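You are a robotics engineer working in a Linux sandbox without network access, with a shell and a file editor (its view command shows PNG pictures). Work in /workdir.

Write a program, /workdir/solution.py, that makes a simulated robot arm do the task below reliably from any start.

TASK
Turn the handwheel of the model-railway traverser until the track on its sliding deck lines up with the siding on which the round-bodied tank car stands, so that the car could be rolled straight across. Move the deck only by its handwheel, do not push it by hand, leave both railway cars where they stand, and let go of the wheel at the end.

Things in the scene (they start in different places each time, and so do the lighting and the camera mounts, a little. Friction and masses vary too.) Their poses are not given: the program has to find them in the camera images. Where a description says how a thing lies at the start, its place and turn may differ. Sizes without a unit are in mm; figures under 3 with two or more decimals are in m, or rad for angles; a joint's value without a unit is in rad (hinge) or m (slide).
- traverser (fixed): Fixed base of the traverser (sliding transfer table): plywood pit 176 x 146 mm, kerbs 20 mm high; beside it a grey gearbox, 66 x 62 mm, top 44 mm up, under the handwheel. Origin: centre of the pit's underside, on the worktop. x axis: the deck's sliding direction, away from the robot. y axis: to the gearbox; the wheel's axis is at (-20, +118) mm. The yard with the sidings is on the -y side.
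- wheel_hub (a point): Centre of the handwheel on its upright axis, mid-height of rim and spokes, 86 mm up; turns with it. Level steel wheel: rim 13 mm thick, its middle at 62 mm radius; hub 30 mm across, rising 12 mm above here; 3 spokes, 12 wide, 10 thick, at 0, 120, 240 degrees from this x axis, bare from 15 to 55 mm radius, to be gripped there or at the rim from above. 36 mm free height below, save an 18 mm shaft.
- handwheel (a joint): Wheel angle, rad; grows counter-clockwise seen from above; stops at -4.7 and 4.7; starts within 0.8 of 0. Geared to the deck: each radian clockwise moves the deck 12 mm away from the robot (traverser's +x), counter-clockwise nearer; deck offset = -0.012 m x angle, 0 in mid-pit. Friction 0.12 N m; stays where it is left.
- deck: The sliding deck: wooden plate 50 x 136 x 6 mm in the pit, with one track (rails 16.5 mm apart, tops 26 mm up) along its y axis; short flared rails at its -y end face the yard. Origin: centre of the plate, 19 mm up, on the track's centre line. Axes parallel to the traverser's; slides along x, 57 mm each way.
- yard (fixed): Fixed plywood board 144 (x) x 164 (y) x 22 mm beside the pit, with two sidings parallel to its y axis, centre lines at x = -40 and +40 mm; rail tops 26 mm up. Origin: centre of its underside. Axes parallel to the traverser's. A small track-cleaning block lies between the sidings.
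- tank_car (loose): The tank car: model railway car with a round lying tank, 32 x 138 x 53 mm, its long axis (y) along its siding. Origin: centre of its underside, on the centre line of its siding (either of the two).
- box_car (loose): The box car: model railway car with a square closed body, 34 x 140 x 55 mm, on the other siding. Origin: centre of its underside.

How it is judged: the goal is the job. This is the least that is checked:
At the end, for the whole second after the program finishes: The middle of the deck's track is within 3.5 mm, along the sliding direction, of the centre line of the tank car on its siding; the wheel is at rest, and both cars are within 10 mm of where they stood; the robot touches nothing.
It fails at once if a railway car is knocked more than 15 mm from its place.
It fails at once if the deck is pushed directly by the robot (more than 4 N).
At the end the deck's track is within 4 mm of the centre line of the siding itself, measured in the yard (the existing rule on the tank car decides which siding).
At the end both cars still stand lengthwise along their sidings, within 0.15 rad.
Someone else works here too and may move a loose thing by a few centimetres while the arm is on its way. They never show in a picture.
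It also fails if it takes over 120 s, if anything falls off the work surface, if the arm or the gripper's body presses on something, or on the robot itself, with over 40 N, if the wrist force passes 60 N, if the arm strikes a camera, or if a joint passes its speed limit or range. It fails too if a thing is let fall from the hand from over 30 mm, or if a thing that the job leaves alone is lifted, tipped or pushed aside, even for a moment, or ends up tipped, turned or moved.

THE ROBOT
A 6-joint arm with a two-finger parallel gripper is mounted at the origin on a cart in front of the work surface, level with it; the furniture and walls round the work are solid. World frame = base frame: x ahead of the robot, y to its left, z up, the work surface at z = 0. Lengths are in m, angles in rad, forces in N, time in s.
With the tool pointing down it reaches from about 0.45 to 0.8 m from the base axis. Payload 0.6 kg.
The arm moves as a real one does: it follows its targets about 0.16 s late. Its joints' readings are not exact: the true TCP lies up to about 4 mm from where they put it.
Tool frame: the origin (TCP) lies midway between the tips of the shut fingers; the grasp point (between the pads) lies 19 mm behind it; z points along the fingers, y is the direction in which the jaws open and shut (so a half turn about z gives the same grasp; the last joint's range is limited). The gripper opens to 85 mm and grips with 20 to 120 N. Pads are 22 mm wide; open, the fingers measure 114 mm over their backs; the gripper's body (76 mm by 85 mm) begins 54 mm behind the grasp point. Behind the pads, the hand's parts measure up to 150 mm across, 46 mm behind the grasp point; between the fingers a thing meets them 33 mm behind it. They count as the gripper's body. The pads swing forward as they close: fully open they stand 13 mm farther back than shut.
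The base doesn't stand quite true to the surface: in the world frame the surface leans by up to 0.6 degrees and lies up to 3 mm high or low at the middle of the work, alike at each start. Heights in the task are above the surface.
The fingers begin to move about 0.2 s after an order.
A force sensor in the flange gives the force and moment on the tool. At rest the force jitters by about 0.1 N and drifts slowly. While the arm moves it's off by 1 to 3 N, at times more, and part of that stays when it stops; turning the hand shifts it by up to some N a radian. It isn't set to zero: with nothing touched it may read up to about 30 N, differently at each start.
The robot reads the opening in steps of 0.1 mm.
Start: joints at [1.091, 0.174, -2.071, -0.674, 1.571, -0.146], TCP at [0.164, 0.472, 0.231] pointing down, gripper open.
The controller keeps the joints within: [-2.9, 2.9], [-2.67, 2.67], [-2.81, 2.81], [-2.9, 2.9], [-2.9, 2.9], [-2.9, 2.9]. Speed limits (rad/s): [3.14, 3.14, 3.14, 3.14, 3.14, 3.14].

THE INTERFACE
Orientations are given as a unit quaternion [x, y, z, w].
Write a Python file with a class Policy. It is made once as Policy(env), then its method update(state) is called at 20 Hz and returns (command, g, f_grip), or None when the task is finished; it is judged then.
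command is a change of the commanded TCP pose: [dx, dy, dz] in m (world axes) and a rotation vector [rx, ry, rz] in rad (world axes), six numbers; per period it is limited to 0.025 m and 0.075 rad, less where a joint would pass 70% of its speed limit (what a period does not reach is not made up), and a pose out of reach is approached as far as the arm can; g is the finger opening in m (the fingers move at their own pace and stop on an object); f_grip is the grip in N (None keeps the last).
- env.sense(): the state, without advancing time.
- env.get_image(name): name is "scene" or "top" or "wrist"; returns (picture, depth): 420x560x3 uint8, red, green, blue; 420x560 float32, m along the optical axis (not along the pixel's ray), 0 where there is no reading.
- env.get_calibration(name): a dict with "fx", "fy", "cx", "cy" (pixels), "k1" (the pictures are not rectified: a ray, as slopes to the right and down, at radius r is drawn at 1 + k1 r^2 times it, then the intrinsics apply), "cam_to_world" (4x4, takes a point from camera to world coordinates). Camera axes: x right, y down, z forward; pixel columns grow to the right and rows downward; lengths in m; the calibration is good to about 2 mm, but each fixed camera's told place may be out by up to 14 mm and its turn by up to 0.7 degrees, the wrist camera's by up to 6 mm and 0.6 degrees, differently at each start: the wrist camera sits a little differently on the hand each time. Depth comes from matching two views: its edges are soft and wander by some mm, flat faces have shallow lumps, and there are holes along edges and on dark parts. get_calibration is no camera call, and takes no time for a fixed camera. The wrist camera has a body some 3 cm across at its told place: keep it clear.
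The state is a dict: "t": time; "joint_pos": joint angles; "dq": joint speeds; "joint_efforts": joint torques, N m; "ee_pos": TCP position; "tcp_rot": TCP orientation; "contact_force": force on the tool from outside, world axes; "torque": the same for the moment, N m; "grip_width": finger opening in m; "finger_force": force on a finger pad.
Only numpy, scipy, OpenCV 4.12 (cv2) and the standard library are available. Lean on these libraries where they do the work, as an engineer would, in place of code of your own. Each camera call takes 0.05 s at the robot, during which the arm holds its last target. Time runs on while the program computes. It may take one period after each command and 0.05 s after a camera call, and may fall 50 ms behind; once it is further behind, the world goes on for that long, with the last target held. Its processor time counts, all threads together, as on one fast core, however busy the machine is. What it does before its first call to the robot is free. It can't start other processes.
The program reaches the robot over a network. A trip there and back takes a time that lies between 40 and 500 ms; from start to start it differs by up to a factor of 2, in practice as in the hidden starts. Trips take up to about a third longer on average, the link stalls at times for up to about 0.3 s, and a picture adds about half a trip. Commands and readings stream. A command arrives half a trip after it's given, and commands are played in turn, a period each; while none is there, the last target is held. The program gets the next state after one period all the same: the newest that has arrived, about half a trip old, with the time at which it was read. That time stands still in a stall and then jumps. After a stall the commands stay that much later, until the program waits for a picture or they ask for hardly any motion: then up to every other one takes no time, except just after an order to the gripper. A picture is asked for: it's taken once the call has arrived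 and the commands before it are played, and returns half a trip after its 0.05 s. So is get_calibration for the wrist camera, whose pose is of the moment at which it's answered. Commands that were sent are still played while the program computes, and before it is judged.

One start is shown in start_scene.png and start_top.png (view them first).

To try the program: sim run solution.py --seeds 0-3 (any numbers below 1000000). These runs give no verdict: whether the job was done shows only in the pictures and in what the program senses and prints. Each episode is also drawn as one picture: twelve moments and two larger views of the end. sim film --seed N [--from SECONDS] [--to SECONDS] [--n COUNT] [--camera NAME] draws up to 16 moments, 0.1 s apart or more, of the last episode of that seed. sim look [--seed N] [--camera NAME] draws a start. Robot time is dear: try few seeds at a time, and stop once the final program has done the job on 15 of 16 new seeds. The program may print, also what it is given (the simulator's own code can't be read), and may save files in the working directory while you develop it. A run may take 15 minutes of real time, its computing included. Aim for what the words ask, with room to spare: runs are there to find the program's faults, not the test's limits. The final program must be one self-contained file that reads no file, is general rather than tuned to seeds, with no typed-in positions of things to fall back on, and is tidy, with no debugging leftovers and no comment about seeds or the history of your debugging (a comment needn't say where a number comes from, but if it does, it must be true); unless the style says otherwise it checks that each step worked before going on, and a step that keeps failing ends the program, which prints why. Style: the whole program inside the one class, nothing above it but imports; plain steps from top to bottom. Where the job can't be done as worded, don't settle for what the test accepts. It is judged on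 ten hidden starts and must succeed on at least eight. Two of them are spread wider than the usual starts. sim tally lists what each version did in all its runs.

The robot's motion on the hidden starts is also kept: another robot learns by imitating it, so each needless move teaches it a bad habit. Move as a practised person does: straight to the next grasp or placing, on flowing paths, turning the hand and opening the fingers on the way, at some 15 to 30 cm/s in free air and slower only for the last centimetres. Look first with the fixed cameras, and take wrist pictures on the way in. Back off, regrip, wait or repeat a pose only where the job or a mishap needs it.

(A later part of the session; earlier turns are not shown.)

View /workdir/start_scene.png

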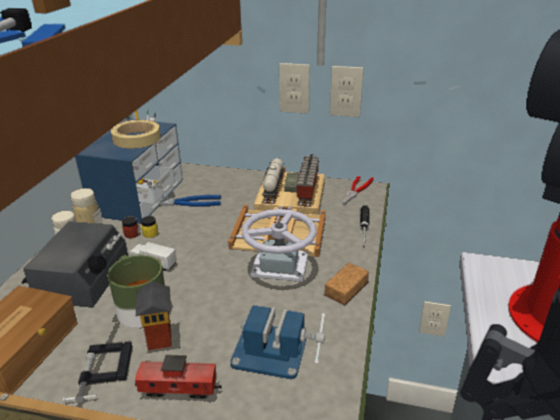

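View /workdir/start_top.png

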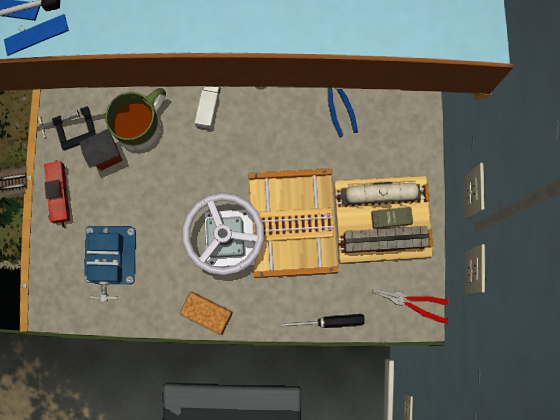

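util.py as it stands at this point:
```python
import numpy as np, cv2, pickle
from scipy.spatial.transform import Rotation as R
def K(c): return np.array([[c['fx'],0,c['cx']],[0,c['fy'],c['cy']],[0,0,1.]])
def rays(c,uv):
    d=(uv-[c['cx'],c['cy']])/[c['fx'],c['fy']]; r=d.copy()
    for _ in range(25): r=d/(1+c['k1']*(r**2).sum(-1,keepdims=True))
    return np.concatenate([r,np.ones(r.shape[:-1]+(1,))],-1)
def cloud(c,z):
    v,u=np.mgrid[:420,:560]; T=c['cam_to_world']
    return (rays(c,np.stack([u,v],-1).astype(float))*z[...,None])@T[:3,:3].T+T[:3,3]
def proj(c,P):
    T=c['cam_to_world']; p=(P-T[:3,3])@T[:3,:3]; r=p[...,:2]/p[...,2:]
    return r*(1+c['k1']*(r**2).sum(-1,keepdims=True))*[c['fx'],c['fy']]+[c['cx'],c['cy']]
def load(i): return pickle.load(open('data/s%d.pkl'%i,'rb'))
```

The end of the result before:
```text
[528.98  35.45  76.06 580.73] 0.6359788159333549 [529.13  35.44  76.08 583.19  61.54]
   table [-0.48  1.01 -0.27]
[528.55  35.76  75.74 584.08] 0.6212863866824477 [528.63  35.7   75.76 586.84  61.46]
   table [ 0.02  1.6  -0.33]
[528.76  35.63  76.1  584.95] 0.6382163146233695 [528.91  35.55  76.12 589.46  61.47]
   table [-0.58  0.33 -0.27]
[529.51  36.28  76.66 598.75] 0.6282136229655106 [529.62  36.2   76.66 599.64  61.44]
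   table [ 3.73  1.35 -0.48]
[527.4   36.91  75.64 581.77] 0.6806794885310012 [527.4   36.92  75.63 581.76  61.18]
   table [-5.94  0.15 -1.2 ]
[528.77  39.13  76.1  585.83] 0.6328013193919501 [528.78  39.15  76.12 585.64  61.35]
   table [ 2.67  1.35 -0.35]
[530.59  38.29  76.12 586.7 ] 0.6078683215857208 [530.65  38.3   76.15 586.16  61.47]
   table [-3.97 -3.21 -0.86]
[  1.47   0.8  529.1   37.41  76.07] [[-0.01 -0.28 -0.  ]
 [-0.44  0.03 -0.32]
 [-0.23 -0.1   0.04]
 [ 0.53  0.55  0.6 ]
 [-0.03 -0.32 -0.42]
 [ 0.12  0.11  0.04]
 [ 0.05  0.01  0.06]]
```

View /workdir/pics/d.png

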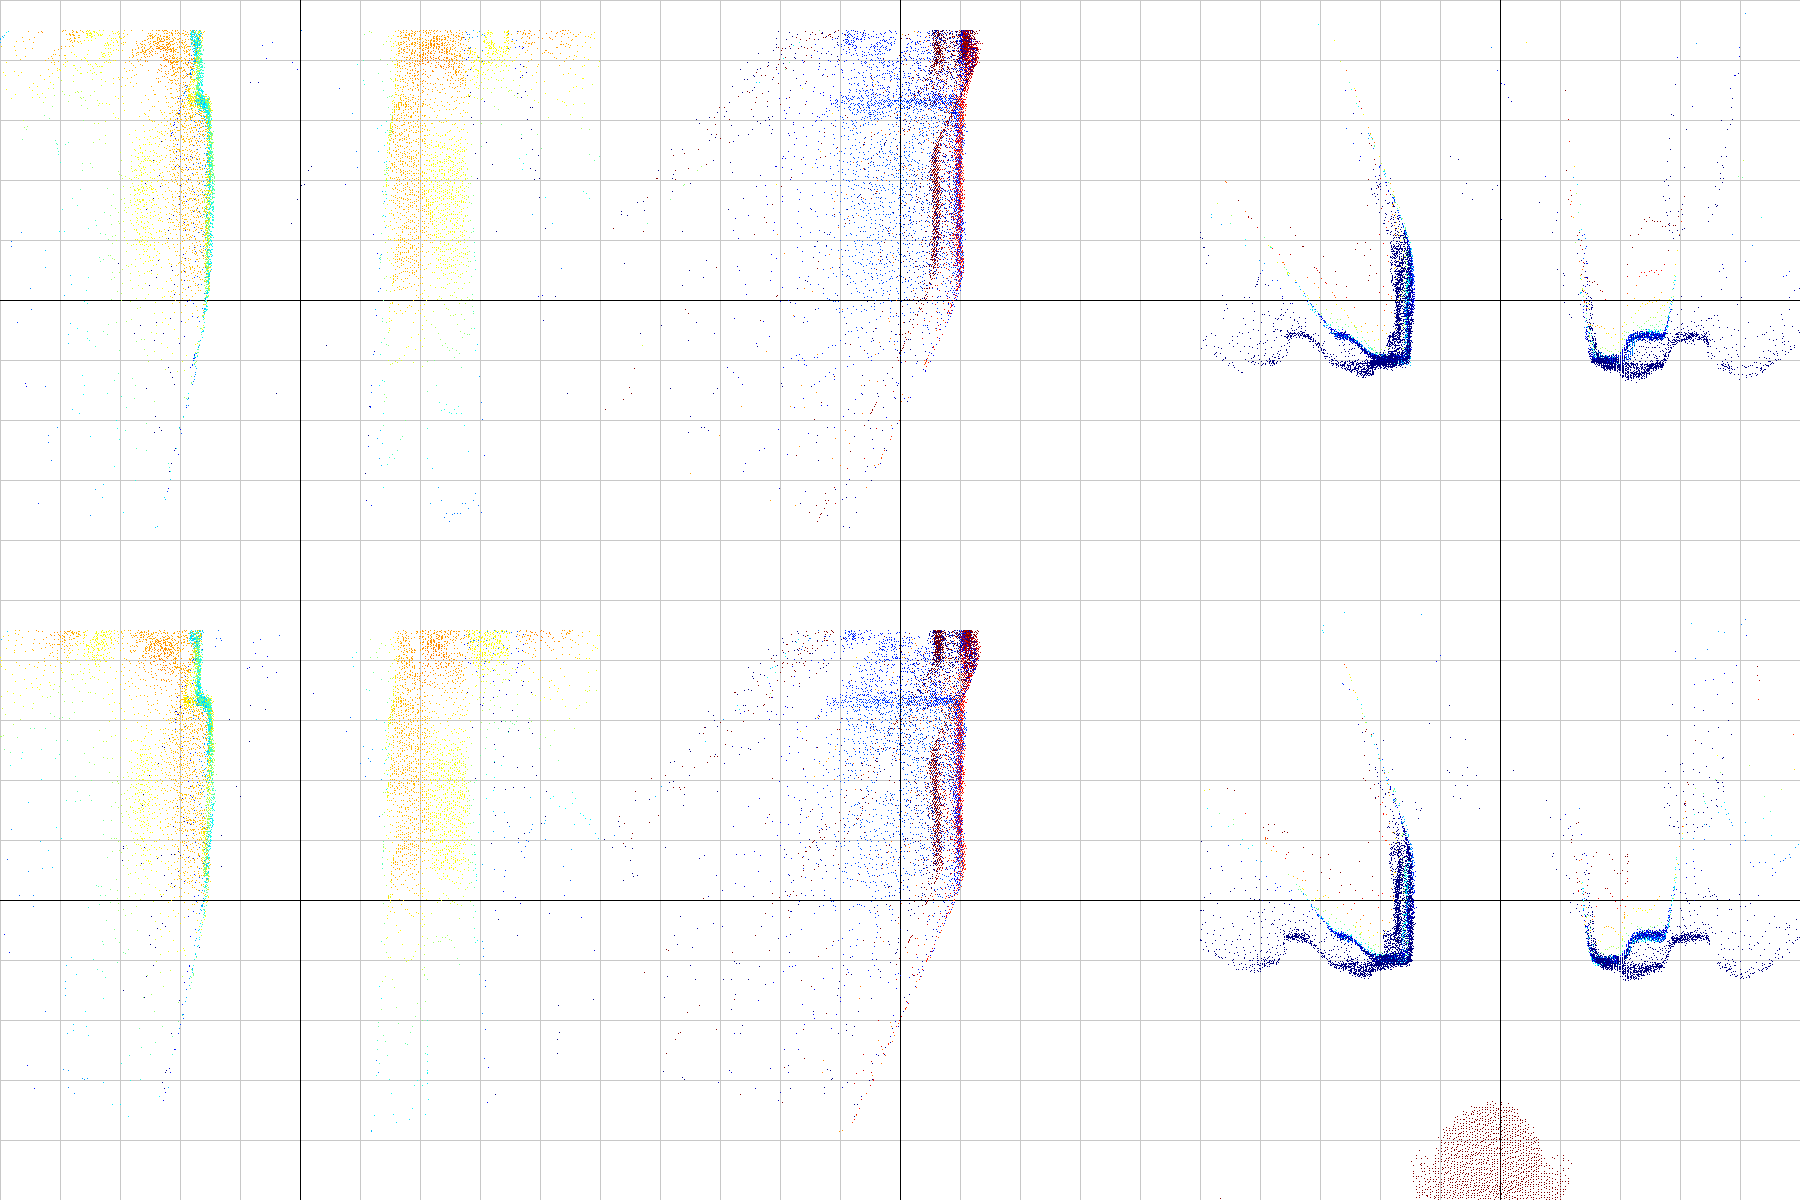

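```bash
cd /workdir; cat > t3.py <<'E'
from util import *
np.set_printoptions(precision=2,suppress=True,linewidth=150)
d=pickle.load(open('ex/e0.pkl','rb'))
v=d['views'][5]; z=v['im'][1]; P=cloud(v['cal'],z)[z>0]
h,e=np.histogram(P[:,2]*1000,np.arange(-20,100,2)); print(dict(zip(e.tolist(),h.tolist())))
def pads(cal,z,st):
    T=np.eye(4); T[:3,:3]=R.from_quat(st['tcp_rot']).as_matrix(); T[:3,3]=st['ee_pos']
    return (cloud(cal,z)[(z>0)&(z<.19)]-T[:3,3])@T[:3,:3]*1000
for v in d['views']:
    P=pads(v['cal'],v['im'][1],v['st']); w=v['st']['grip_width']*500
    Q=P[(P[:,2]>-27)&(P[:,2]<-7)]
    L=Q[(abs(Q[:,1]+w)<3)&(abs(Q[:,0])<6)]; F=Q[(abs(Q[:,0]-10)<2)&(abs(abs(Q[:,1])-w-3.5)<2)]
    Lg=P[(abs(P[:,2]+34)<4)&(abs(P[:,0])<7)&(abs(P[:,1]+w+1.5)<.8)]
    # pixel of tip
    print(w,'inner',np.median(L[:,1])+w,'front',np.median(F[F[:,1]<0,0]),np.median(F[F[:,1]>0,0]),'ledge',np.median(Lg[:,2]))
# tip from colour in view 6: row 262.0, right inner col 263.3
v=d['views'][6];c=v['cal'];st=v['st'];T=np.eye(4); T[:3,:3]=R.from_quat(st['tcp_rot']).as_matrix(); T[:3,3]=st['ee_pos'];M=np.linalg.inv(T)@c['cam_to_world']
for uv in ((263.2,261.7),(281.5,261.7),(161,261.7),(180,261.7),(282,313),(133,313)):
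    r=M[:3,:3]@rays(c,np.array(uv,float)); t=(.010-M[0,3])/r[0]; print(uv,(M[:3,3]+t*r)*1000)
for st,p,y,g in d['log'][:12]+d['log'][95:112]: print(round(st['t'],2),(st['ee_pos']-p)*1000,st['grip_width'],g,st['contact_force'])
E
python3 t3.py
```

```text
{-20: 58, -18: 58, -16: 47, -14: 1273, -12: 19972, -10: 46828, -8: 16265, -6: 2226, -4: 4683, -2: 11579, 0: 6288, 2: 2162, 4: 1944, 6: 1446, 8: 2056, 10: 4050, 12: 2737, 14: 1454, 16: 2376, 18: 4985, 20: 496, 22: 391, 24: 390, 26: 433, 28: 519, 30: 596, 32: 2376, 34: 2747, 36: 468, 38: 364, 40: 382, 42: 315, 44: 325, 46: 310, 48: 299, 50: 308, 52: 345, 54: 636, 56: 1651, 58: 339, 60: 186, 62: 214, 64: 266, 66: 316, 68: 415, 70: 473, 72: 551, 74: 738, 76: 1049, 78: 2758, 80: 11699, 82: 8976, 84: 1511, 86: 517, 88: 577, 90: 26, 92: 13, 94: 18, 96: 13}
15.0 inner -0.017135231815466057 front 9.823332850776938 9.94171549825988 ledge -33.75559900674513
15.0 inner -0.08617031371830741 front 9.924318790342685 9.920937873267627 ledge -33.822029169291916
5.999999999999999 inner -0.2491861900103034 front 9.851580438229067 10.24899336625865 ledge -32.71390719314189
15.0 inner 0.04613191343666401 front 9.9933554741224 9.740005774648163 ledge -33.599903904471496
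15.0 inner 0.3336648349994782 front 9.888181221630997 9.939714061457778 ledge -34.31886330850925
15.0 inner -0.06973912075100941 front 9.827962421494126 10.049006979369256 ledge -33.787730838409146
15.0 inner -0.07908453455284281 front 10.054656336615956 9.840463743149078 ledge -33.817969496902116
(263.2, 261.7) [10.   14.77  0.61]
(281.5, 261.7) [10.   21.27  0.62]
(161, 261.7) [ 10.   -21.74   0.28]
(180, 261.7) [ 10.   -14.91   0.38]
(282, 313) [ 10.    21.22 -32.66]
(133, 313) [ 10.   -21.52 -33.24]
0.0 [0. 0. 0.] 0.08535 0.085 [-14.7   -1.27  -4.42]
0.51 [-0.27  0.4   0.11] 0.08535 0.03 [-14.57  -1.26  -4.3 ]
0.56 [-1.16  1.5   0.3 ] 0.08535 0.03 [-14.62  -1.5   -4.41]
0.6 [-2.65  3.35  0.64] 0.08535 0.03 [-14.61  -1.4   -4.6 ]
0.65 [-4.68  5.83  1.06] 0.08535 0.03 [-14.71  -1.18  -4.24]
0.69 [-7.22  9.01  1.64] 0.08535 0.03 [-14.74  -1.35  -4.49]
0.69 [-10.3   12.81   2.31] 0.08535 0.03 [-14.74  -1.35  -4.49]
0.73 [-13.9   17.22   3.07] 0.08535 0.03 [-14.81  -1.27  -3.99]
0.78 [-17.94  22.21   3.97] 0.08535 0.03 [-14.66  -1.55  -4.55]
0.88 [-22.42  27.77   4.95] 0.08535 0.03 [-14.61  -1.07  -4.73]
0.96 [-26.99  34.25   6.66] 0.08535 0.03 [-14.4   -0.86  -4.83]
1.01 [-31.7   40.58   8.18] 0.08535 0.03 [-14.67  -0.39  -4.16]
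7.48 [0.61 1.08 1.11] 0.03 0.012 [-11.88  -3.22  -3.92]
7.51 [0.63 1.05 1.13] 0.03 0.012 [-11.52  -2.72  -4.53]
7.55 [0.63 1.07 1.13] 0.02865 0.012 [-11.71  -3.01  -4.16]
7.6 [0.64 1.07 1.16] 0.021599999999999998 0.012 [-11.5   -2.98  -4.27]
7.68 [0.62 1.09 1.12] 0.01215 0.012 [-11.58  -3.18  -4.52]
7.73 [0.63 1.07 1.12] 0.011999999999999999 0.012 [-11.69  -2.96  -4.2 ]
7.79 [0.64 1.06 1.14] 0.011999999999999999 0.012 [-11.4   -2.79  -4.07]
7.84 [0.62 1.05 1.11] 0.011999999999999999 0.012 [-11.49  -2.91  -4.29]
8.85 [ 1.55 -0.95  0.27] 0.011999999999999999 0.03 [-11.62  -2.64  -4.37]
8.9 [ 3.99 -6.28 -2.02] 0.011999999999999999 0.03 [-11.58  -2.85  -4.36]
8.93 [  7.52 -14.02  -5.35] 0.011999999999999999 0.03 [-11.61  -2.87  -4.41]
8.98 [ 11.71 -23.22  -9.34] 0.011999999999999999 0.03 [-11.79  -2.97  -4.57]
9.03 [ 16.16 -32.85 -13.44] 0.011999999999999999 0.03 [-11.8   -2.61  -4.43]
9.07 [ 20.35 -42.02 -17.4 ] 0.011999999999999999 0.03 [-11.58  -3.1   -4.62]
9.12 [ 23.89 -49.79 -20.73] 0.011999999999999999 0.03 [-11.42  -2.99  -4.33]
9.18 [ 26.33 -55.11 -23.03] 0.011999999999999999 0.03 [-11.66  -2.83  -4.41]
9.23 [ 27.13 -57.13 -23.94] 0.011999999999999999 0.03 [-10.97  -3.3   -3.99]
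```

```bash
cd /workdir; cat > solution.py <<'E'
import cv2
import numpy as np
from scipy.ndimage import gaussian_filter1d
from scipy.optimize import least_squares
from scipy.spatial.transform import Rotation


class Policy:
    """Lines the traverser's deck up with the tank car's siding: one grip on a spoke, one turn.

    Lengths are in m, angles in rad. The hand always points down; its yaw is the direction of
    the tool's x axis, which is the side on which the wrist camera sits.
    """

    # The wheel, the traverser and the yard.
    WHEEL_HEIGHT = 0.086
    RIM_RADIUS, RIM_HALF = 0.0615, 0.0065
    HUB_RADIUS, HUB_RISE = 0.015, 0.012
    SPOKE_HALF_WIDTH, SPOKE_HALF_THICK = 0.006, 0.005
    DECK_PER_RAD = -0.012
    RAIL_HEIGHT, HALF_GAUGE = 0.026, 0.00825
    YARD_HEIGHT, YARD_HALF_WIDTH, SIDING_OFFSET = 0.022, 0.072, 0.040
    CAR_HEIGHT = 0.075
    # Measured from the wheel's axis, along the traverser's axes.
    PIT_MIDDLE_X = 0.020
    DECK_SPAN_Y = (-0.165, -0.090)
    YARD_SPAN_Y = (-0.340, -0.210)

    # The hand and its motion.
    PERIOD = 0.05
    PAD_HALF_WIDTH = 0.011
    OPENING, GRIP_FORCE = 0.030, 25.0
    GRIP_RADIUS, GRIP_DEPTH = 0.032, 0.013
    HOVER = 0.050
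    LAST_JOINT_LIMIT, ARM_SIDE_OFFSET = 2.78, 0.072
    SPEED, TURN_RATE, WHEEL_RATE = 0.30, 1.4, 1.1
    LINED_UP = 0.0012

    class Failure(Exception):
        """A step did not work, and the program cannot go on."""

    def __init__(self, env):
        self.env = env
        self.state = env.sense()
        self.opening = self.state["grip_width"]
        self.adopt_measured_pose()
        self.steps = self.job()

    def update(self, state):
        self.state = state
        try:
            return next(self.steps, None)
        except self.Failure as reason:
            print(f"Stopped: {reason}")
            return None

    # ------------------------------------------------------------------ the job

    def job(self):
        # 1. Find the wheel, the deck and the tank car's siding in the top camera.
        self.top_told = self.env.get_calibration("top")
        spoke, gap = self.attempt(self.survey)
        turn = gap / self.DECK_PER_RAD
        print(f"The deck has {gap * 1000:+.1f} mm to go: {turn:+.2f} rad of the wheel.")

        # 2. Go to just above a spoke, the hand wound up so that one turn does it all.
        self.hub = np.array([*self.top_hub, self.WHEEL_HEIGHT])
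        yaw = self.choose_grip(spoke, turn)
        self.opening = self.OPENING
        yield from self.move(self.on_spoke(yaw, self.HOVER), yaw, self.SPEED)
        yield from self.settle()

        # 3. Grip the spoke.
        yield from self.take_spoke()

        # 4. Turn, look, and trim until the tracks line up.
        for _ in range(4):
            yield from self.turn_wheel(gap / self.DECK_PER_RAD)
            gap = self.attempt(self.look_at_gap)
            print(f"The deck is {gap * 1000:+.1f} mm from the siding.")
            if abs(gap) < self.LINED_UP:
                break

        # 5. Let go and lift clear.
        yield from self.let_go()
        if abs(gap) >= self.LINED_UP:
            raise self.Failure("the deck does not come into line with the siding")
        print(f"Done after {self.state['t']:.1f} s.")

    def attempt(self, look):
        """Run a camera step, with fresh pictures if it fails."""
        for _ in range(2):
            try:
                return look()
            except self.Failure as reason:
                print(f"Looking again: {reason}")
        return look()

    def choose_grip(self, spoke, turn):
        """Choose the spoke and the way round the hand takes it; return the hand's yaw.

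        The whole turn must fit in the last joint's range. Where possible the camera goes on the
        hub's side: it sees the whole wheel there, and the arm swings round away from the shelf.
        """
        reach = np.linalg.norm(self.hub[:2])
        first_joint = np.arctan2(self.hub[1], self.hub[0]) - np.arcsin(self.ARM_SIDE_OFFSET / reach)
        options = []
        for k in range(-5, 6):
            yaw, outward = spoke + k * np.pi / 3, k % 2 == 0
            if max(abs(yaw - first_joint), abs(yaw + turn - first_joint)) < self.LAST_JOINT_LIMIT:
                options.append((outward, abs(yaw - self.yaw), yaw))
        if not options:
            raise self.Failure("the turn does not fit in the last joint's range")
        outward, _, yaw = min(options)
        self.grip_offset = self.GRIP_RADIUS if outward else -self.GRIP_RADIUS
        return yaw

    def on_spoke(self, yaw, height):
        """TCP position over the chosen spoke, at a height above the wheel's middle."""
        return self.hub + [self.grip_offset * np.cos(yaw), self.grip_offset * np.sin(yaw), height]

    def take_spoke(self):
        """From just above the wheel: look with the wrist camera, go down, and close."""
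        for _ in range(3):
            self.hub, spoke = self.attempt(self.look_at_wheel)
            self.adopt_measured_pose()
            yaw = self.yaw + (spoke - self.yaw + np.pi / 6) % (np.pi / 3) - np.pi / 6
            if (yield from self.descend(yaw)):
                self.opening = 0.0
                yield from self.wait_for(self.holding, 1.5)
                if self.holding():
                    return
            print("The spoke was missed; trying again.")
            yield from self.let_go()
            yield from self.settle()
        raise self.Failure("the spoke could not be gripped")

    def descend(self, yaw):
        """Curve in over the spoke and straddle it; False if the fingers land on something."""
        start, start_yaw = self.position, self.yaw
        goal = self.on_spoke(yaw, -self.GRIP_DEPTH)
        self.rest_force = self.state["contact_force"]

        def blocked():
            return self.state["contact_force"][2] - self.rest_force[2] > 10.0

        duration = 1.0 + 15 * np.linalg.norm((goal - start)[:2])
        for u in self.progress(duration):
            if blocked():
                return False
            across = self.ease(min(u * 2.0, 1.0))
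            share = np.array([across, across, self.ease(u)])
            yield self.command(start + share * (goal - start), start_yaw + across * (yaw - start_yaw))
        yield from self.wait_for(lambda: blocked() or self.arrived(0.004), 1.5)
        return not blocked()

    def holding(self):
        return abs(self.state["grip_width"] - 2 * self.SPOKE_HALF_WIDTH) < 0.004 and self.state["finger_force"] > 5.0

    def turn_wheel(self, angle):
        """Carry the spoke round the hub, giving way to any strong sideways pull."""
        start_yaw = self.yaw
        for share in self.cruise(abs(angle) / self.WHEEL_RATE, 0.5):
            pull = (self.state["contact_force"] - self.rest_force)[:2]
            size = np.linalg.norm(pull)
            if size > 10.0:
                self.hub[:2] += pull / size * min(size - 10.0, 20.0) * 0.00001
            if size > 45.0 or self.state["grip_width"] < self.SPOKE_HALF_WIDTH:
                yield from self.let_go()
                raise self.Failure("the wheel jammed or slipped out of the fingers")
            yaw = start_yaw + share * angle
            yield self.command(self.on_spoke(yaw, -self.GRIP_DEPTH), yaw)
        yield from self.hold(3)

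    def let_go(self):
        self.opening = self.OPENING
        yield from self.wait_for(lambda: self.state["grip_width"] > self.OPENING - 0.008, 2.0)
        if self.state["grip_width"] <= self.OPENING - 0.008:
            raise self.Failure("the fingers do not open")
        above = np.array([*self.position[:2], self.hub[2] + self.HOVER])
        yield from self.move(above, self.yaw, self.SPEED / 2)

    # ------------------------------------------------------------------ motion

    def adopt_measured_pose(self):
        """With the arm at rest, take its measured pose as the commanded one."""
        self.position = np.array(self.state["ee_pos"])
        self.rotation = Rotation.from_quat(self.state["tcp_rot"])
        x_axis = self.rotation.apply([1, 0, 0])
        near = self.state["joint_pos"][0] - self.state["joint_pos"][5]
        self.yaw = near + (np.arctan2(x_axis[1], x_axis[0]) - near + np.pi) % (2 * np.pi) - np.pi

    def command(self, position, yaw):
        rotation = Rotation.from_euler("xz", [np.pi, yaw])
        change = np.r_[position - self.position, (rotation * self.rotation.inv()).as_rotvec()]
        self.position, self.rotation, self.yaw = position, rotation, yaw
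        return change, self.opening, self.GRIP_FORCE

    def progress(self, duration):
        count = max(int(np.ceil(duration / self.PERIOD)), 1)
        return np.arange(1, count + 1) / count

    @staticmethod
    def ease(u):
        return u * u * (3 - 2 * u)

    def cruise(self, time_at_speed, ramp):
        """Shares of the way, one per period: speed up smoothly, cruise, slow down smoothly."""
        duration = time_at_speed + ramp
        t = self.progress(duration)
        t = (t - t[0] / 2) * duration
        speed = self.ease(np.minimum(np.minimum(t, duration - t) / ramp, 1.0))
        return np.cumsum(speed) / speed.sum()

    def move(self, goal, yaw, speed):
        start, start_yaw = self.position, self.yaw
        time_at_speed = max(np.linalg.norm(goal - start) / speed, abs(yaw - start_yaw) / self.TURN_RATE)
        for share in self.cruise(time_at_speed, min(0.6, time_at_speed + self.PERIOD)):
            yield self.command(start + share * (goal - start), start_yaw + share * (yaw - start_yaw))

    def hold(self, periods):
        for _ in range(periods):
            yield self.command(self.position, self.yaw)

    def wait_for(self, condition, timeout):
        for _ in self.progress(timeout):
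            if condition():
                return
            yield from self.hold(1)

    def arrived(self, tolerance):
        return np.linalg.norm(self.state["ee_pos"] - self.position) < tolerance

    def settle(self):
        yield from self.wait_for(lambda: self.arrived(0.005) and np.abs(self.state["dq"]).max() < 0.1, 2.0)
        if not self.arrived(0.01):
            raise self.Failure("the arm did not reach the wheel")

    # ------------------------------------------------------------------ camera geometry

    @staticmethod
    def lens(camera):
        matrix = np.array([[camera["fx"], 0, camera["cx"]], [0, camera["fy"], camera["cy"]], [0, 0, 1]])
        return matrix, np.array([camera["k1"], 0, 0, 0])

    def cloud(self, camera, depth, stride):
        """World points of every stride-th pixel that has a depth."""
        rows, cols = np.nonzero(depth[::stride, ::stride])
        pixels = np.stack([cols, rows], axis=1)[:, None] * float(stride)
        slopes = cv2.undistortPoints(pixels, *self.lens(camera))[:, 0]
        points = np.c_[slopes, np.ones(len(slopes))] * depth[rows * stride, cols * stride][:, None]
        pose = camera["cam_to_world"]
        return points @ pose[:3, :3].T + pose[:3, 3]

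    def plan_view(self, image, origin, yaw, height, xs, ys):
        """Resample a top image on a level grid: rows along xs, columns along ys of a turned frame."""
        step_x, step_y = xs[1] - xs[0], ys[1] - ys[0]
        axes = Rotation.from_euler("z", yaw).as_matrix()
        pose = self.top["cam_to_world"]
        corner = np.r_[origin, height] + axes @ [xs[0], ys[0], 0] - pose[:3, 3]
        grid_to_ray = pose[:3, :3].T @ np.c_[axes[:, 1] * step_y, axes[:, 0] * step_x, corner]
        maps = cv2.initUndistortRectifyMap(
            *self.lens(self.top), np.linalg.inv(grid_to_ray), np.eye(3), (len(ys), len(xs)), cv2.CV_32FC1)
        return cv2.remap(image, *maps, cv2.INTER_LINEAR)

    def height_map(self, depth, origin, yaw, height, xs, ys):
        """Heights above the worktop on a plan view's grid; NaN where there is no depth."""
        pose = self.top["cam_to_world"]
        axes = Rotation.from_euler("z", yaw).as_matrix()
        along = pose[:3, 2] @ axes
        plane_depth = pose[:3, 2] @ (np.r_[origin, height] - pose[:3, 3]) + along[0] * xs[:, None] + along[1] * ys
        seen = self.plan_view(np.where(depth > 0, depth, np.float32("nan")), origin, yaw, height, xs, ys)
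        return pose[2, 3] + (height - pose[2, 3]) * seen / plane_depth

    # ------------------------------------------------------------------ the top camera

    def survey(self):
        """Locate the layout; return a spoke's direction and how far the deck has to go."""
        picture, depth = self.env.get_image("top")
        self.level_top_camera(depth)
        self.top_hub, spoke = self.find_wheel(depth)
        self.layout_yaw = self.find_layout_yaw(picture)
        return spoke, self.deck_gap(picture, depth)

    def look_at_gap(self):
        return self.deck_gap(*self.env.get_image("top"))

    def level_top_camera(self, depth):
        """Correct the top camera's told pose so that the worktop it sees lies at z = 0."""
        points = self.cloud(self.top_told, depth, 4)
        points = points[np.abs(points[:, 2]) < 0.05]
        if len(points) < 500:
            raise self.Failure("the worktop is not in the top picture")
        basis = np.c_[points[:, :2], np.ones(len(points))]
        plane = np.array([0, 0, np.percentile(points[:, 2], 40)])
        for band in (0.012, 0.008, 0.005, 0.004):
            near = np.abs(basis @ plane - points[:, 2]) < band
            plane = np.linalg.lstsq(basis[near], points[near, 2], rcond=None)[0]
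        pose = np.array(self.top_told["cam_to_world"])
        pose[:3, :3] = Rotation.from_rotvec([-plane[1], plane[0], 0]).as_matrix() @ pose[:3, :3]
        pose[2, 3] -= plane @ [pose[0, 3], pose[1, 3], 1]
        self.top = dict(self.top_told, cam_to_world=pose)

    def find_wheel(self, depth):
        """The wheel is the ring, with a hub in it, that stands at the wheel's height."""
        step = 0.002
        xs, ys = np.arange(0.25, 0.85, step), np.arange(-0.5, 0.5, step)
        heights = self.height_map(depth, (0, 0), 0, self.WHEEL_HEIGHT, xs, ys)
        raised = (np.abs(heights - self.WHEEL_HEIGHT) < 0.022).astype(np.float32)
        radius = np.hypot(*np.mgrid[-45:46, -45:46]) * step
        steel = (np.abs(radius - self.RIM_RADIUS) < self.RIM_HALF) | (radius < self.HUB_RADIUS)
        air = (radius > 0.076) & (radius < 0.088)
        score = cv2.filter2D(raised, -1, steel / steel.sum() - air / air.sum())
        row, col = np.unravel_index(score.argmax(), score.shape)
        if score[row, col] < 0.3:
            raise self.Failure("no handwheel in the top picture")
        rows, cols = np.nonzero(raised)
        return np.array([xs[row], ys[col]]), self.spoke_direction((rows - row) * step, (cols - col) * step)

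    @staticmethod
    def spoke_direction(x, y):
        """Direction of one of the three spokes, from points of the wheel about its axis."""
        spokes = np.abs(np.hypot(x, y) - 0.038) < 0.012
        return np.angle(np.exp(3j * np.arctan2(y[spokes], x[spokes])).sum()) / 3

    def find_layout_yaw(self, picture):
        """Kerbs, rails, cars and yard all run one way: find the turn at which they are sharpest."""
        xs = self.PIT_MIDDLE_X + np.arange(-0.1, 0.1, 0.001)
        ys = np.arange(self.YARD_SPAN_Y[0], self.DECK_SPAN_Y[1], 0.003)
        picture = picture.astype(np.float32)

        def sharpness(yaw):
            profile = self.plan_view(picture, self.top_hub, yaw, self.YARD_HEIGHT, xs, ys).mean(axis=1)
            return np.square(np.diff(profile, axis=0)).sum()

        coarse = max(np.arange(-0.8, 0.8, 0.02), key=sharpness)
        fine = coarse + np.linspace(-0.02, 0.02, 21)
        return fine[gaussian_filter1d([sharpness(yaw) for yaw in fine], 2).argmax()]

    def deck_gap(self, picture, depth):
        """Distance along the sliding direction from the deck's track to the tank car's siding."""
        step = 0.00025
        xs = self.PIT_MIDDLE_X + np.arange(-0.12, 0.12, step)
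        picture = picture.astype(np.float32)
        frame = self.top_hub, self.layout_yaw

        def profile(image, height, span):
            return self.plan_view(image, *frame, height, xs, np.arange(*span, 0.002)).mean(axis=1)

        def best_pair(first, second, half_spacing, limit):
            """Middle of two peaks a known distance apart, and the weaker peak's size."""
            middles = xs[np.abs(xs - self.PIT_MIDDLE_X) < limit]
            a, b = np.interp(middles - half_spacing, xs, first), np.interp(middles + half_spacing, xs, second)
            best = np.argmax(a + b + np.minimum(a, b))
            return middles[best], min(a[best], b[best])

        # The yard is a band of yellow plywood; the deck's rails are two grey lines on wood.
        yellow = picture[..., 0] - picture[..., 2]
        edges = gaussian_filter1d(profile(yellow, self.YARD_HEIGHT, self.YARD_SPAN_Y), 4, order=1)
        yard, yard_contrast = best_pair(edges, -edges, self.YARD_HALF_WIDTH, 0.035)
        lines = -gaussian_filter1d(profile(picture[..., 2], self.RAIL_HEIGHT, self.DECK_SPAN_Y), 5, order=2)
        deck, rail_contrast = best_pair(lines, lines, self.HALF_GAUGE, 0.06)
        if yard_contrast < 0.8 or rail_contrast < 0.1:
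            raise self.Failure("the yard or the deck's rails cannot be made out")

        # A round tank fills less of the space over its siding than a square body does.
        sidings = yard + np.array([-self.SIDING_OFFSET, self.SIDING_OFFSET])
        ys = np.arange(self.YARD_SPAN_Y[0] - 0.02, self.YARD_SPAN_Y[1] + 0.02, 0.002)
        bulk = []
        for siding in sidings:
            heights = self.height_map(depth, *frame, self.CAR_HEIGHT, siding + np.linspace(-0.024, 0.024, 25), ys)
            bulk.append(np.nanmean(np.maximum(heights - 0.05, 0)))
        self.DBG = yard, yard_contrast, deck, rail_contrast, bulk
        if not 0.2 * max(bulk) < min(bulk) < 0.9 * max(bulk):
            raise self.Failure("the tank car cannot be told from the box car")
        return sidings[np.argmin(bulk)] - deck

    # ------------------------------------------------------------------ the wrist camera

    def look_at_wheel(self):
        """The hub's centre and a spoke's direction, measured against the fingers in one picture."""
        _, depth = self.env.get_image("wrist")
        camera = self.env.get_calibration("wrist")
        self.state = self.env.sense()
        hand = Rotation.from_quat(self.state["tcp_rot"])
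        points = hand.inv().apply(self.cloud(camera, depth, 2) - self.state["ee_pos"])
        lens = hand.inv().apply(camera["cam_to_world"][:3, 3] - self.state["ee_pos"])
        points = points - self.mount_error(points, lens)
        return self.fit_wheel(hand.apply(points[points[:, 2] > 0.015]) + self.state["ee_pos"])

    def mount_error(self, points, lens):
        """How far the finger pads appear from where they are, all in the tool frame."""
        half_gap = self.state["grip_width"] / 2
        fingers = points[(points[:, 2] < 0.012) & (np.abs(points[:, 1]) < half_gap + 0.02)]
        pads = fingers[np.abs(fingers[:, 2] + 0.017) < 0.008]
        if len(pads) < 100:
            raise self.Failure("the fingers are not in the wrist picture")
        # The pads' edges that face the camera give x; the far pad's gripping face gives y.
        front = np.median(pads[pads[:, 0] > np.percentile(pads[:, 0], 95) - 0.002, 0])
        face = pads[(pads[:, 1] * lens[1] < 0) & (np.abs(front - self.PAD_HALF_WIDTH - pads[:, 0]) < 0.005)]
        if len(face) < 20:
            raise self.Failure("the pad's face is not in the wrist picture")
        side = np.median(face[:, 1]) + np.sign(lens[1]) * half_gap
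        # The last rays that still meet a finger graze its tip, which gives z.
        rays = fingers - lens
        tip = np.sort(lens[2] + rays[:, 2] * (front - lens[0]) / rays[:, 0])[-5]
        error = np.array([front - self.PAD_HALF_WIDTH, side, tip + 0.002])
        self.DBG = error
        if not np.abs(error).max() < 0.012:
            raise self.Failure("the fingers are not where the wrist camera should see them")
        return error

    def fit_wheel(self, points):
        """Fit rim, spokes and hub to the points at the wheel's height."""
        points = points[(np.abs(points[:, 2] - self.hub[2] - 0.004) < 0.018)
                        & (np.linalg.norm(points[:, :2] - self.hub[:2], axis=1) < 0.11)]
        if len(points) < 800:
            raise self.Failure("the wheel is not in the wrist picture")
        points = points[::len(points) // 800]

        def rim_distance(centre):
            return np.linalg.norm(points[:, :2] - centre, axis=1) - self.RIM_RADIUS

        def box_distance(u, v):
            return np.hypot(np.maximum(u, 0), np.maximum(v, 0)) + np.minimum(np.maximum(u, v), 0)

        def surface_distance(pose):
            x, y, z = (points - pose[:3]).T
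            radius = np.hypot(x, y)
            angle = (np.arctan2(y, x) - pose[3] + np.pi / 3) % (2 * np.pi / 3) - np.pi / 3
            rim = np.hypot(radius - self.RIM_RADIUS, z) - self.RIM_HALF
            hub = box_distance(radius - self.HUB_RADIUS, np.abs(z) - self.HUB_RISE)
            beside = np.maximum(np.abs(radius * np.sin(angle)) - self.SPOKE_HALF_WIDTH, radius - self.RIM_RADIUS)
            return np.minimum(np.minimum(rim, hub), box_distance(beside, np.abs(z) - self.SPOKE_HALF_THICK))

        grid = self.hub[:2] + np.mgrid[-10:11, -10:11].reshape(2, -1).T * 0.004
        centre = max(grid, key=lambda c: np.count_nonzero(np.abs(rim_distance(c)) < self.RIM_HALF))
        top = np.median(points[np.abs(rim_distance(centre)) < self.RIM_HALF, 2])
        pose = np.r_[centre, top - 0.005, self.spoke_direction(*(points[:, :2] - centre).T)]
        for softness in (0.002, 0.0007):
            fit = least_squares(surface_distance, pose, loss="cauchy", f_scale=softness,
                                x_scale=[1, 1, 1, 20], ftol=1e-4)
            pose = fit.x
        self.DBG2 = np.mean(np.abs(fit.fun) < 0.002)
        if np.mean(np.abs(fit.fun) < 0.002) < 0.6:
            raise self.Failure("what the wrist camera sees does not fit the wheel")
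        return pose[:3], pose[3]
E
cat > off.py <<'E'
from util import *
import time,glob
from solution import Policy
np.set_printoptions(precision=2,suppress=True,linewidth=170)
class Env:
    def __init__(s,d): s.d=d
    def sense(s): return s.d['state']
    def get_image(s,n): return s.d[n]
    def get_calibration(s,n): return s.d[n+'_cal']
if __name__=='__main__':
  o=[]
  for i in range(8):
    d=load(i); p=Policy(Env(d)); p.top_told=d['top_cal']; t=time.process_time()
    try: sp,gap=p.survey()
    except p.Failure as e: print(e)
    t=time.process_time()-t
    y,yc,dk,rc,b=p.DBG; ang=(sp-p.layout_yaw+np.pi/3)%(2*np.pi/3)-np.pi/3
    print(i,'t%.2f'%t,p.top_hub*1000,'yaw %.3f yard %.1f c%.1f deck %.1f exp %.1f c%.2f gap %.1f'%(p.layout_yaw,y*1e3-20,yc,dk*1e3-20,-12*ang,rc,gap*1e3),np.array(b)*1e3)
    xs=.02+np.arange(-.1,.1,.0004); ys=np.arange(-.38,-.08,.0004)
    a=p.plan_view(d['top'][0],p.top_hub,p.layout_yaw,.024,xs,ys)[:,:,::-1].copy()
    for x,c in ((y-.072,(255,0,0)),(y+.072,(255,0,0)),(y-.04-.00825,(0,0,255)),(y-.04+.00825,(0,0,255)),(y+.04-.00825,(0,0,255)),(y+.04+.00825,(0,0,255)),(dk-.00825,(0,160,0)),(dk+.00825,(0,160,0))):
        a[int(round((x-xs[0])/.0004)),::4]=c
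    o.append(a)
  cv2.imwrite('pics/d.png',np.vstack([np.hstack(o[i:i+2]) for i in (0,2,4,6)]))
  d=pickle.load(open('ex/e0.pkl','rb'))
  for v in d['views']:
    p=Policy(Env({'state':v['st'],'wrist':v['im'],'wrist_cal':v['cal']})); p.hub=np.array([.51,.06,.086]); t=time.process_time()
    h,s=p.look_at_wheel(); print('t%.2f'%(time.process_time()-t),h*1e3,s,p.DBG*1e3,p.DBG2)
E
python3 off.py
```

View /workdir/pics/d.png

```text
0 t0.57 [562.  38.] yaw -0.158 yard 2.8 c5.0 deck 6.3 exp 8.0 c1.49 gap 36.5 [12.8   6.83]
1 t0.51 [480. -26.] yaw 0.070 yard 1.5 c5.8 deck -8.5 exp -9.3 c1.13 gap 50.0 [11.64  4.13]
2 t0.54 [472.  32.] yaw 0.130 yard -0.7 c5.9 deck 5.5 exp 3.3 c1.15 gap -46.3 [ 6.   10.51]
3 t0.48 [522.  26.] yaw 0.024 yard -4.7 c5.4 deck -8.7 exp -9.7 c1.39 gap -36.0 [ 5.54 14.01]
4 t0.48 [540.  42.] yaw -0.132 yard -0.2 c3.3 deck -9.0 exp -9.0 c1.67 gap -31.2 [ 5.76 14.49]
5 t0.45 [502.  56.] yaw 0.122 yard -2.5 c4.6 deck 4.0 exp 4.2 c1.31 gap 33.5 [11.48  6.46]
6 t0.45 [522.  20.] yaw -0.080 yard -5.5 c4.1 deck 3.8 exp 3.8 c1.49 gap 30.7 [12.54  6.32]
7 t0.48 [528.  20.] yaw -0.082 yard -1.7 c5.1 deck 7.0 exp 5.5 c1.20 gap -48.8 [4.93 9.63]
t0.07 [528.62  36.31  77.39] 0.589910383166983 [-1.23  0.06  1.3 ] 0.9137115839243499
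t0.08 [528.25  36.89  76.75] 0.5889332090043896 [-1.21 -0.    0.98] 0.9200492004920049
t0.06 [528.88  36.87  78.76] 0.582689097442919 [-1.11 -0.28  2.63] 0.9099876695437731
t0.07 [528.63  37.22  77.78] 0.595202026829847 [-1.29  0.16  1.08] 0.9143798024149287
t0.09 [528.19  37.99  78.23] 0.5692126405272928 [-1.21  0.37  2.61] 0.9158986175115207
t0.08 [529.73  38.25  77.35] 0.5742204367042895 [-1.21  0.02  1.28] 0.93
t0.07 [530.14  37.14  77.26] 0.5834682887439158 [-1.16 -0.1   1.1 ] 0.9267990074441688
```

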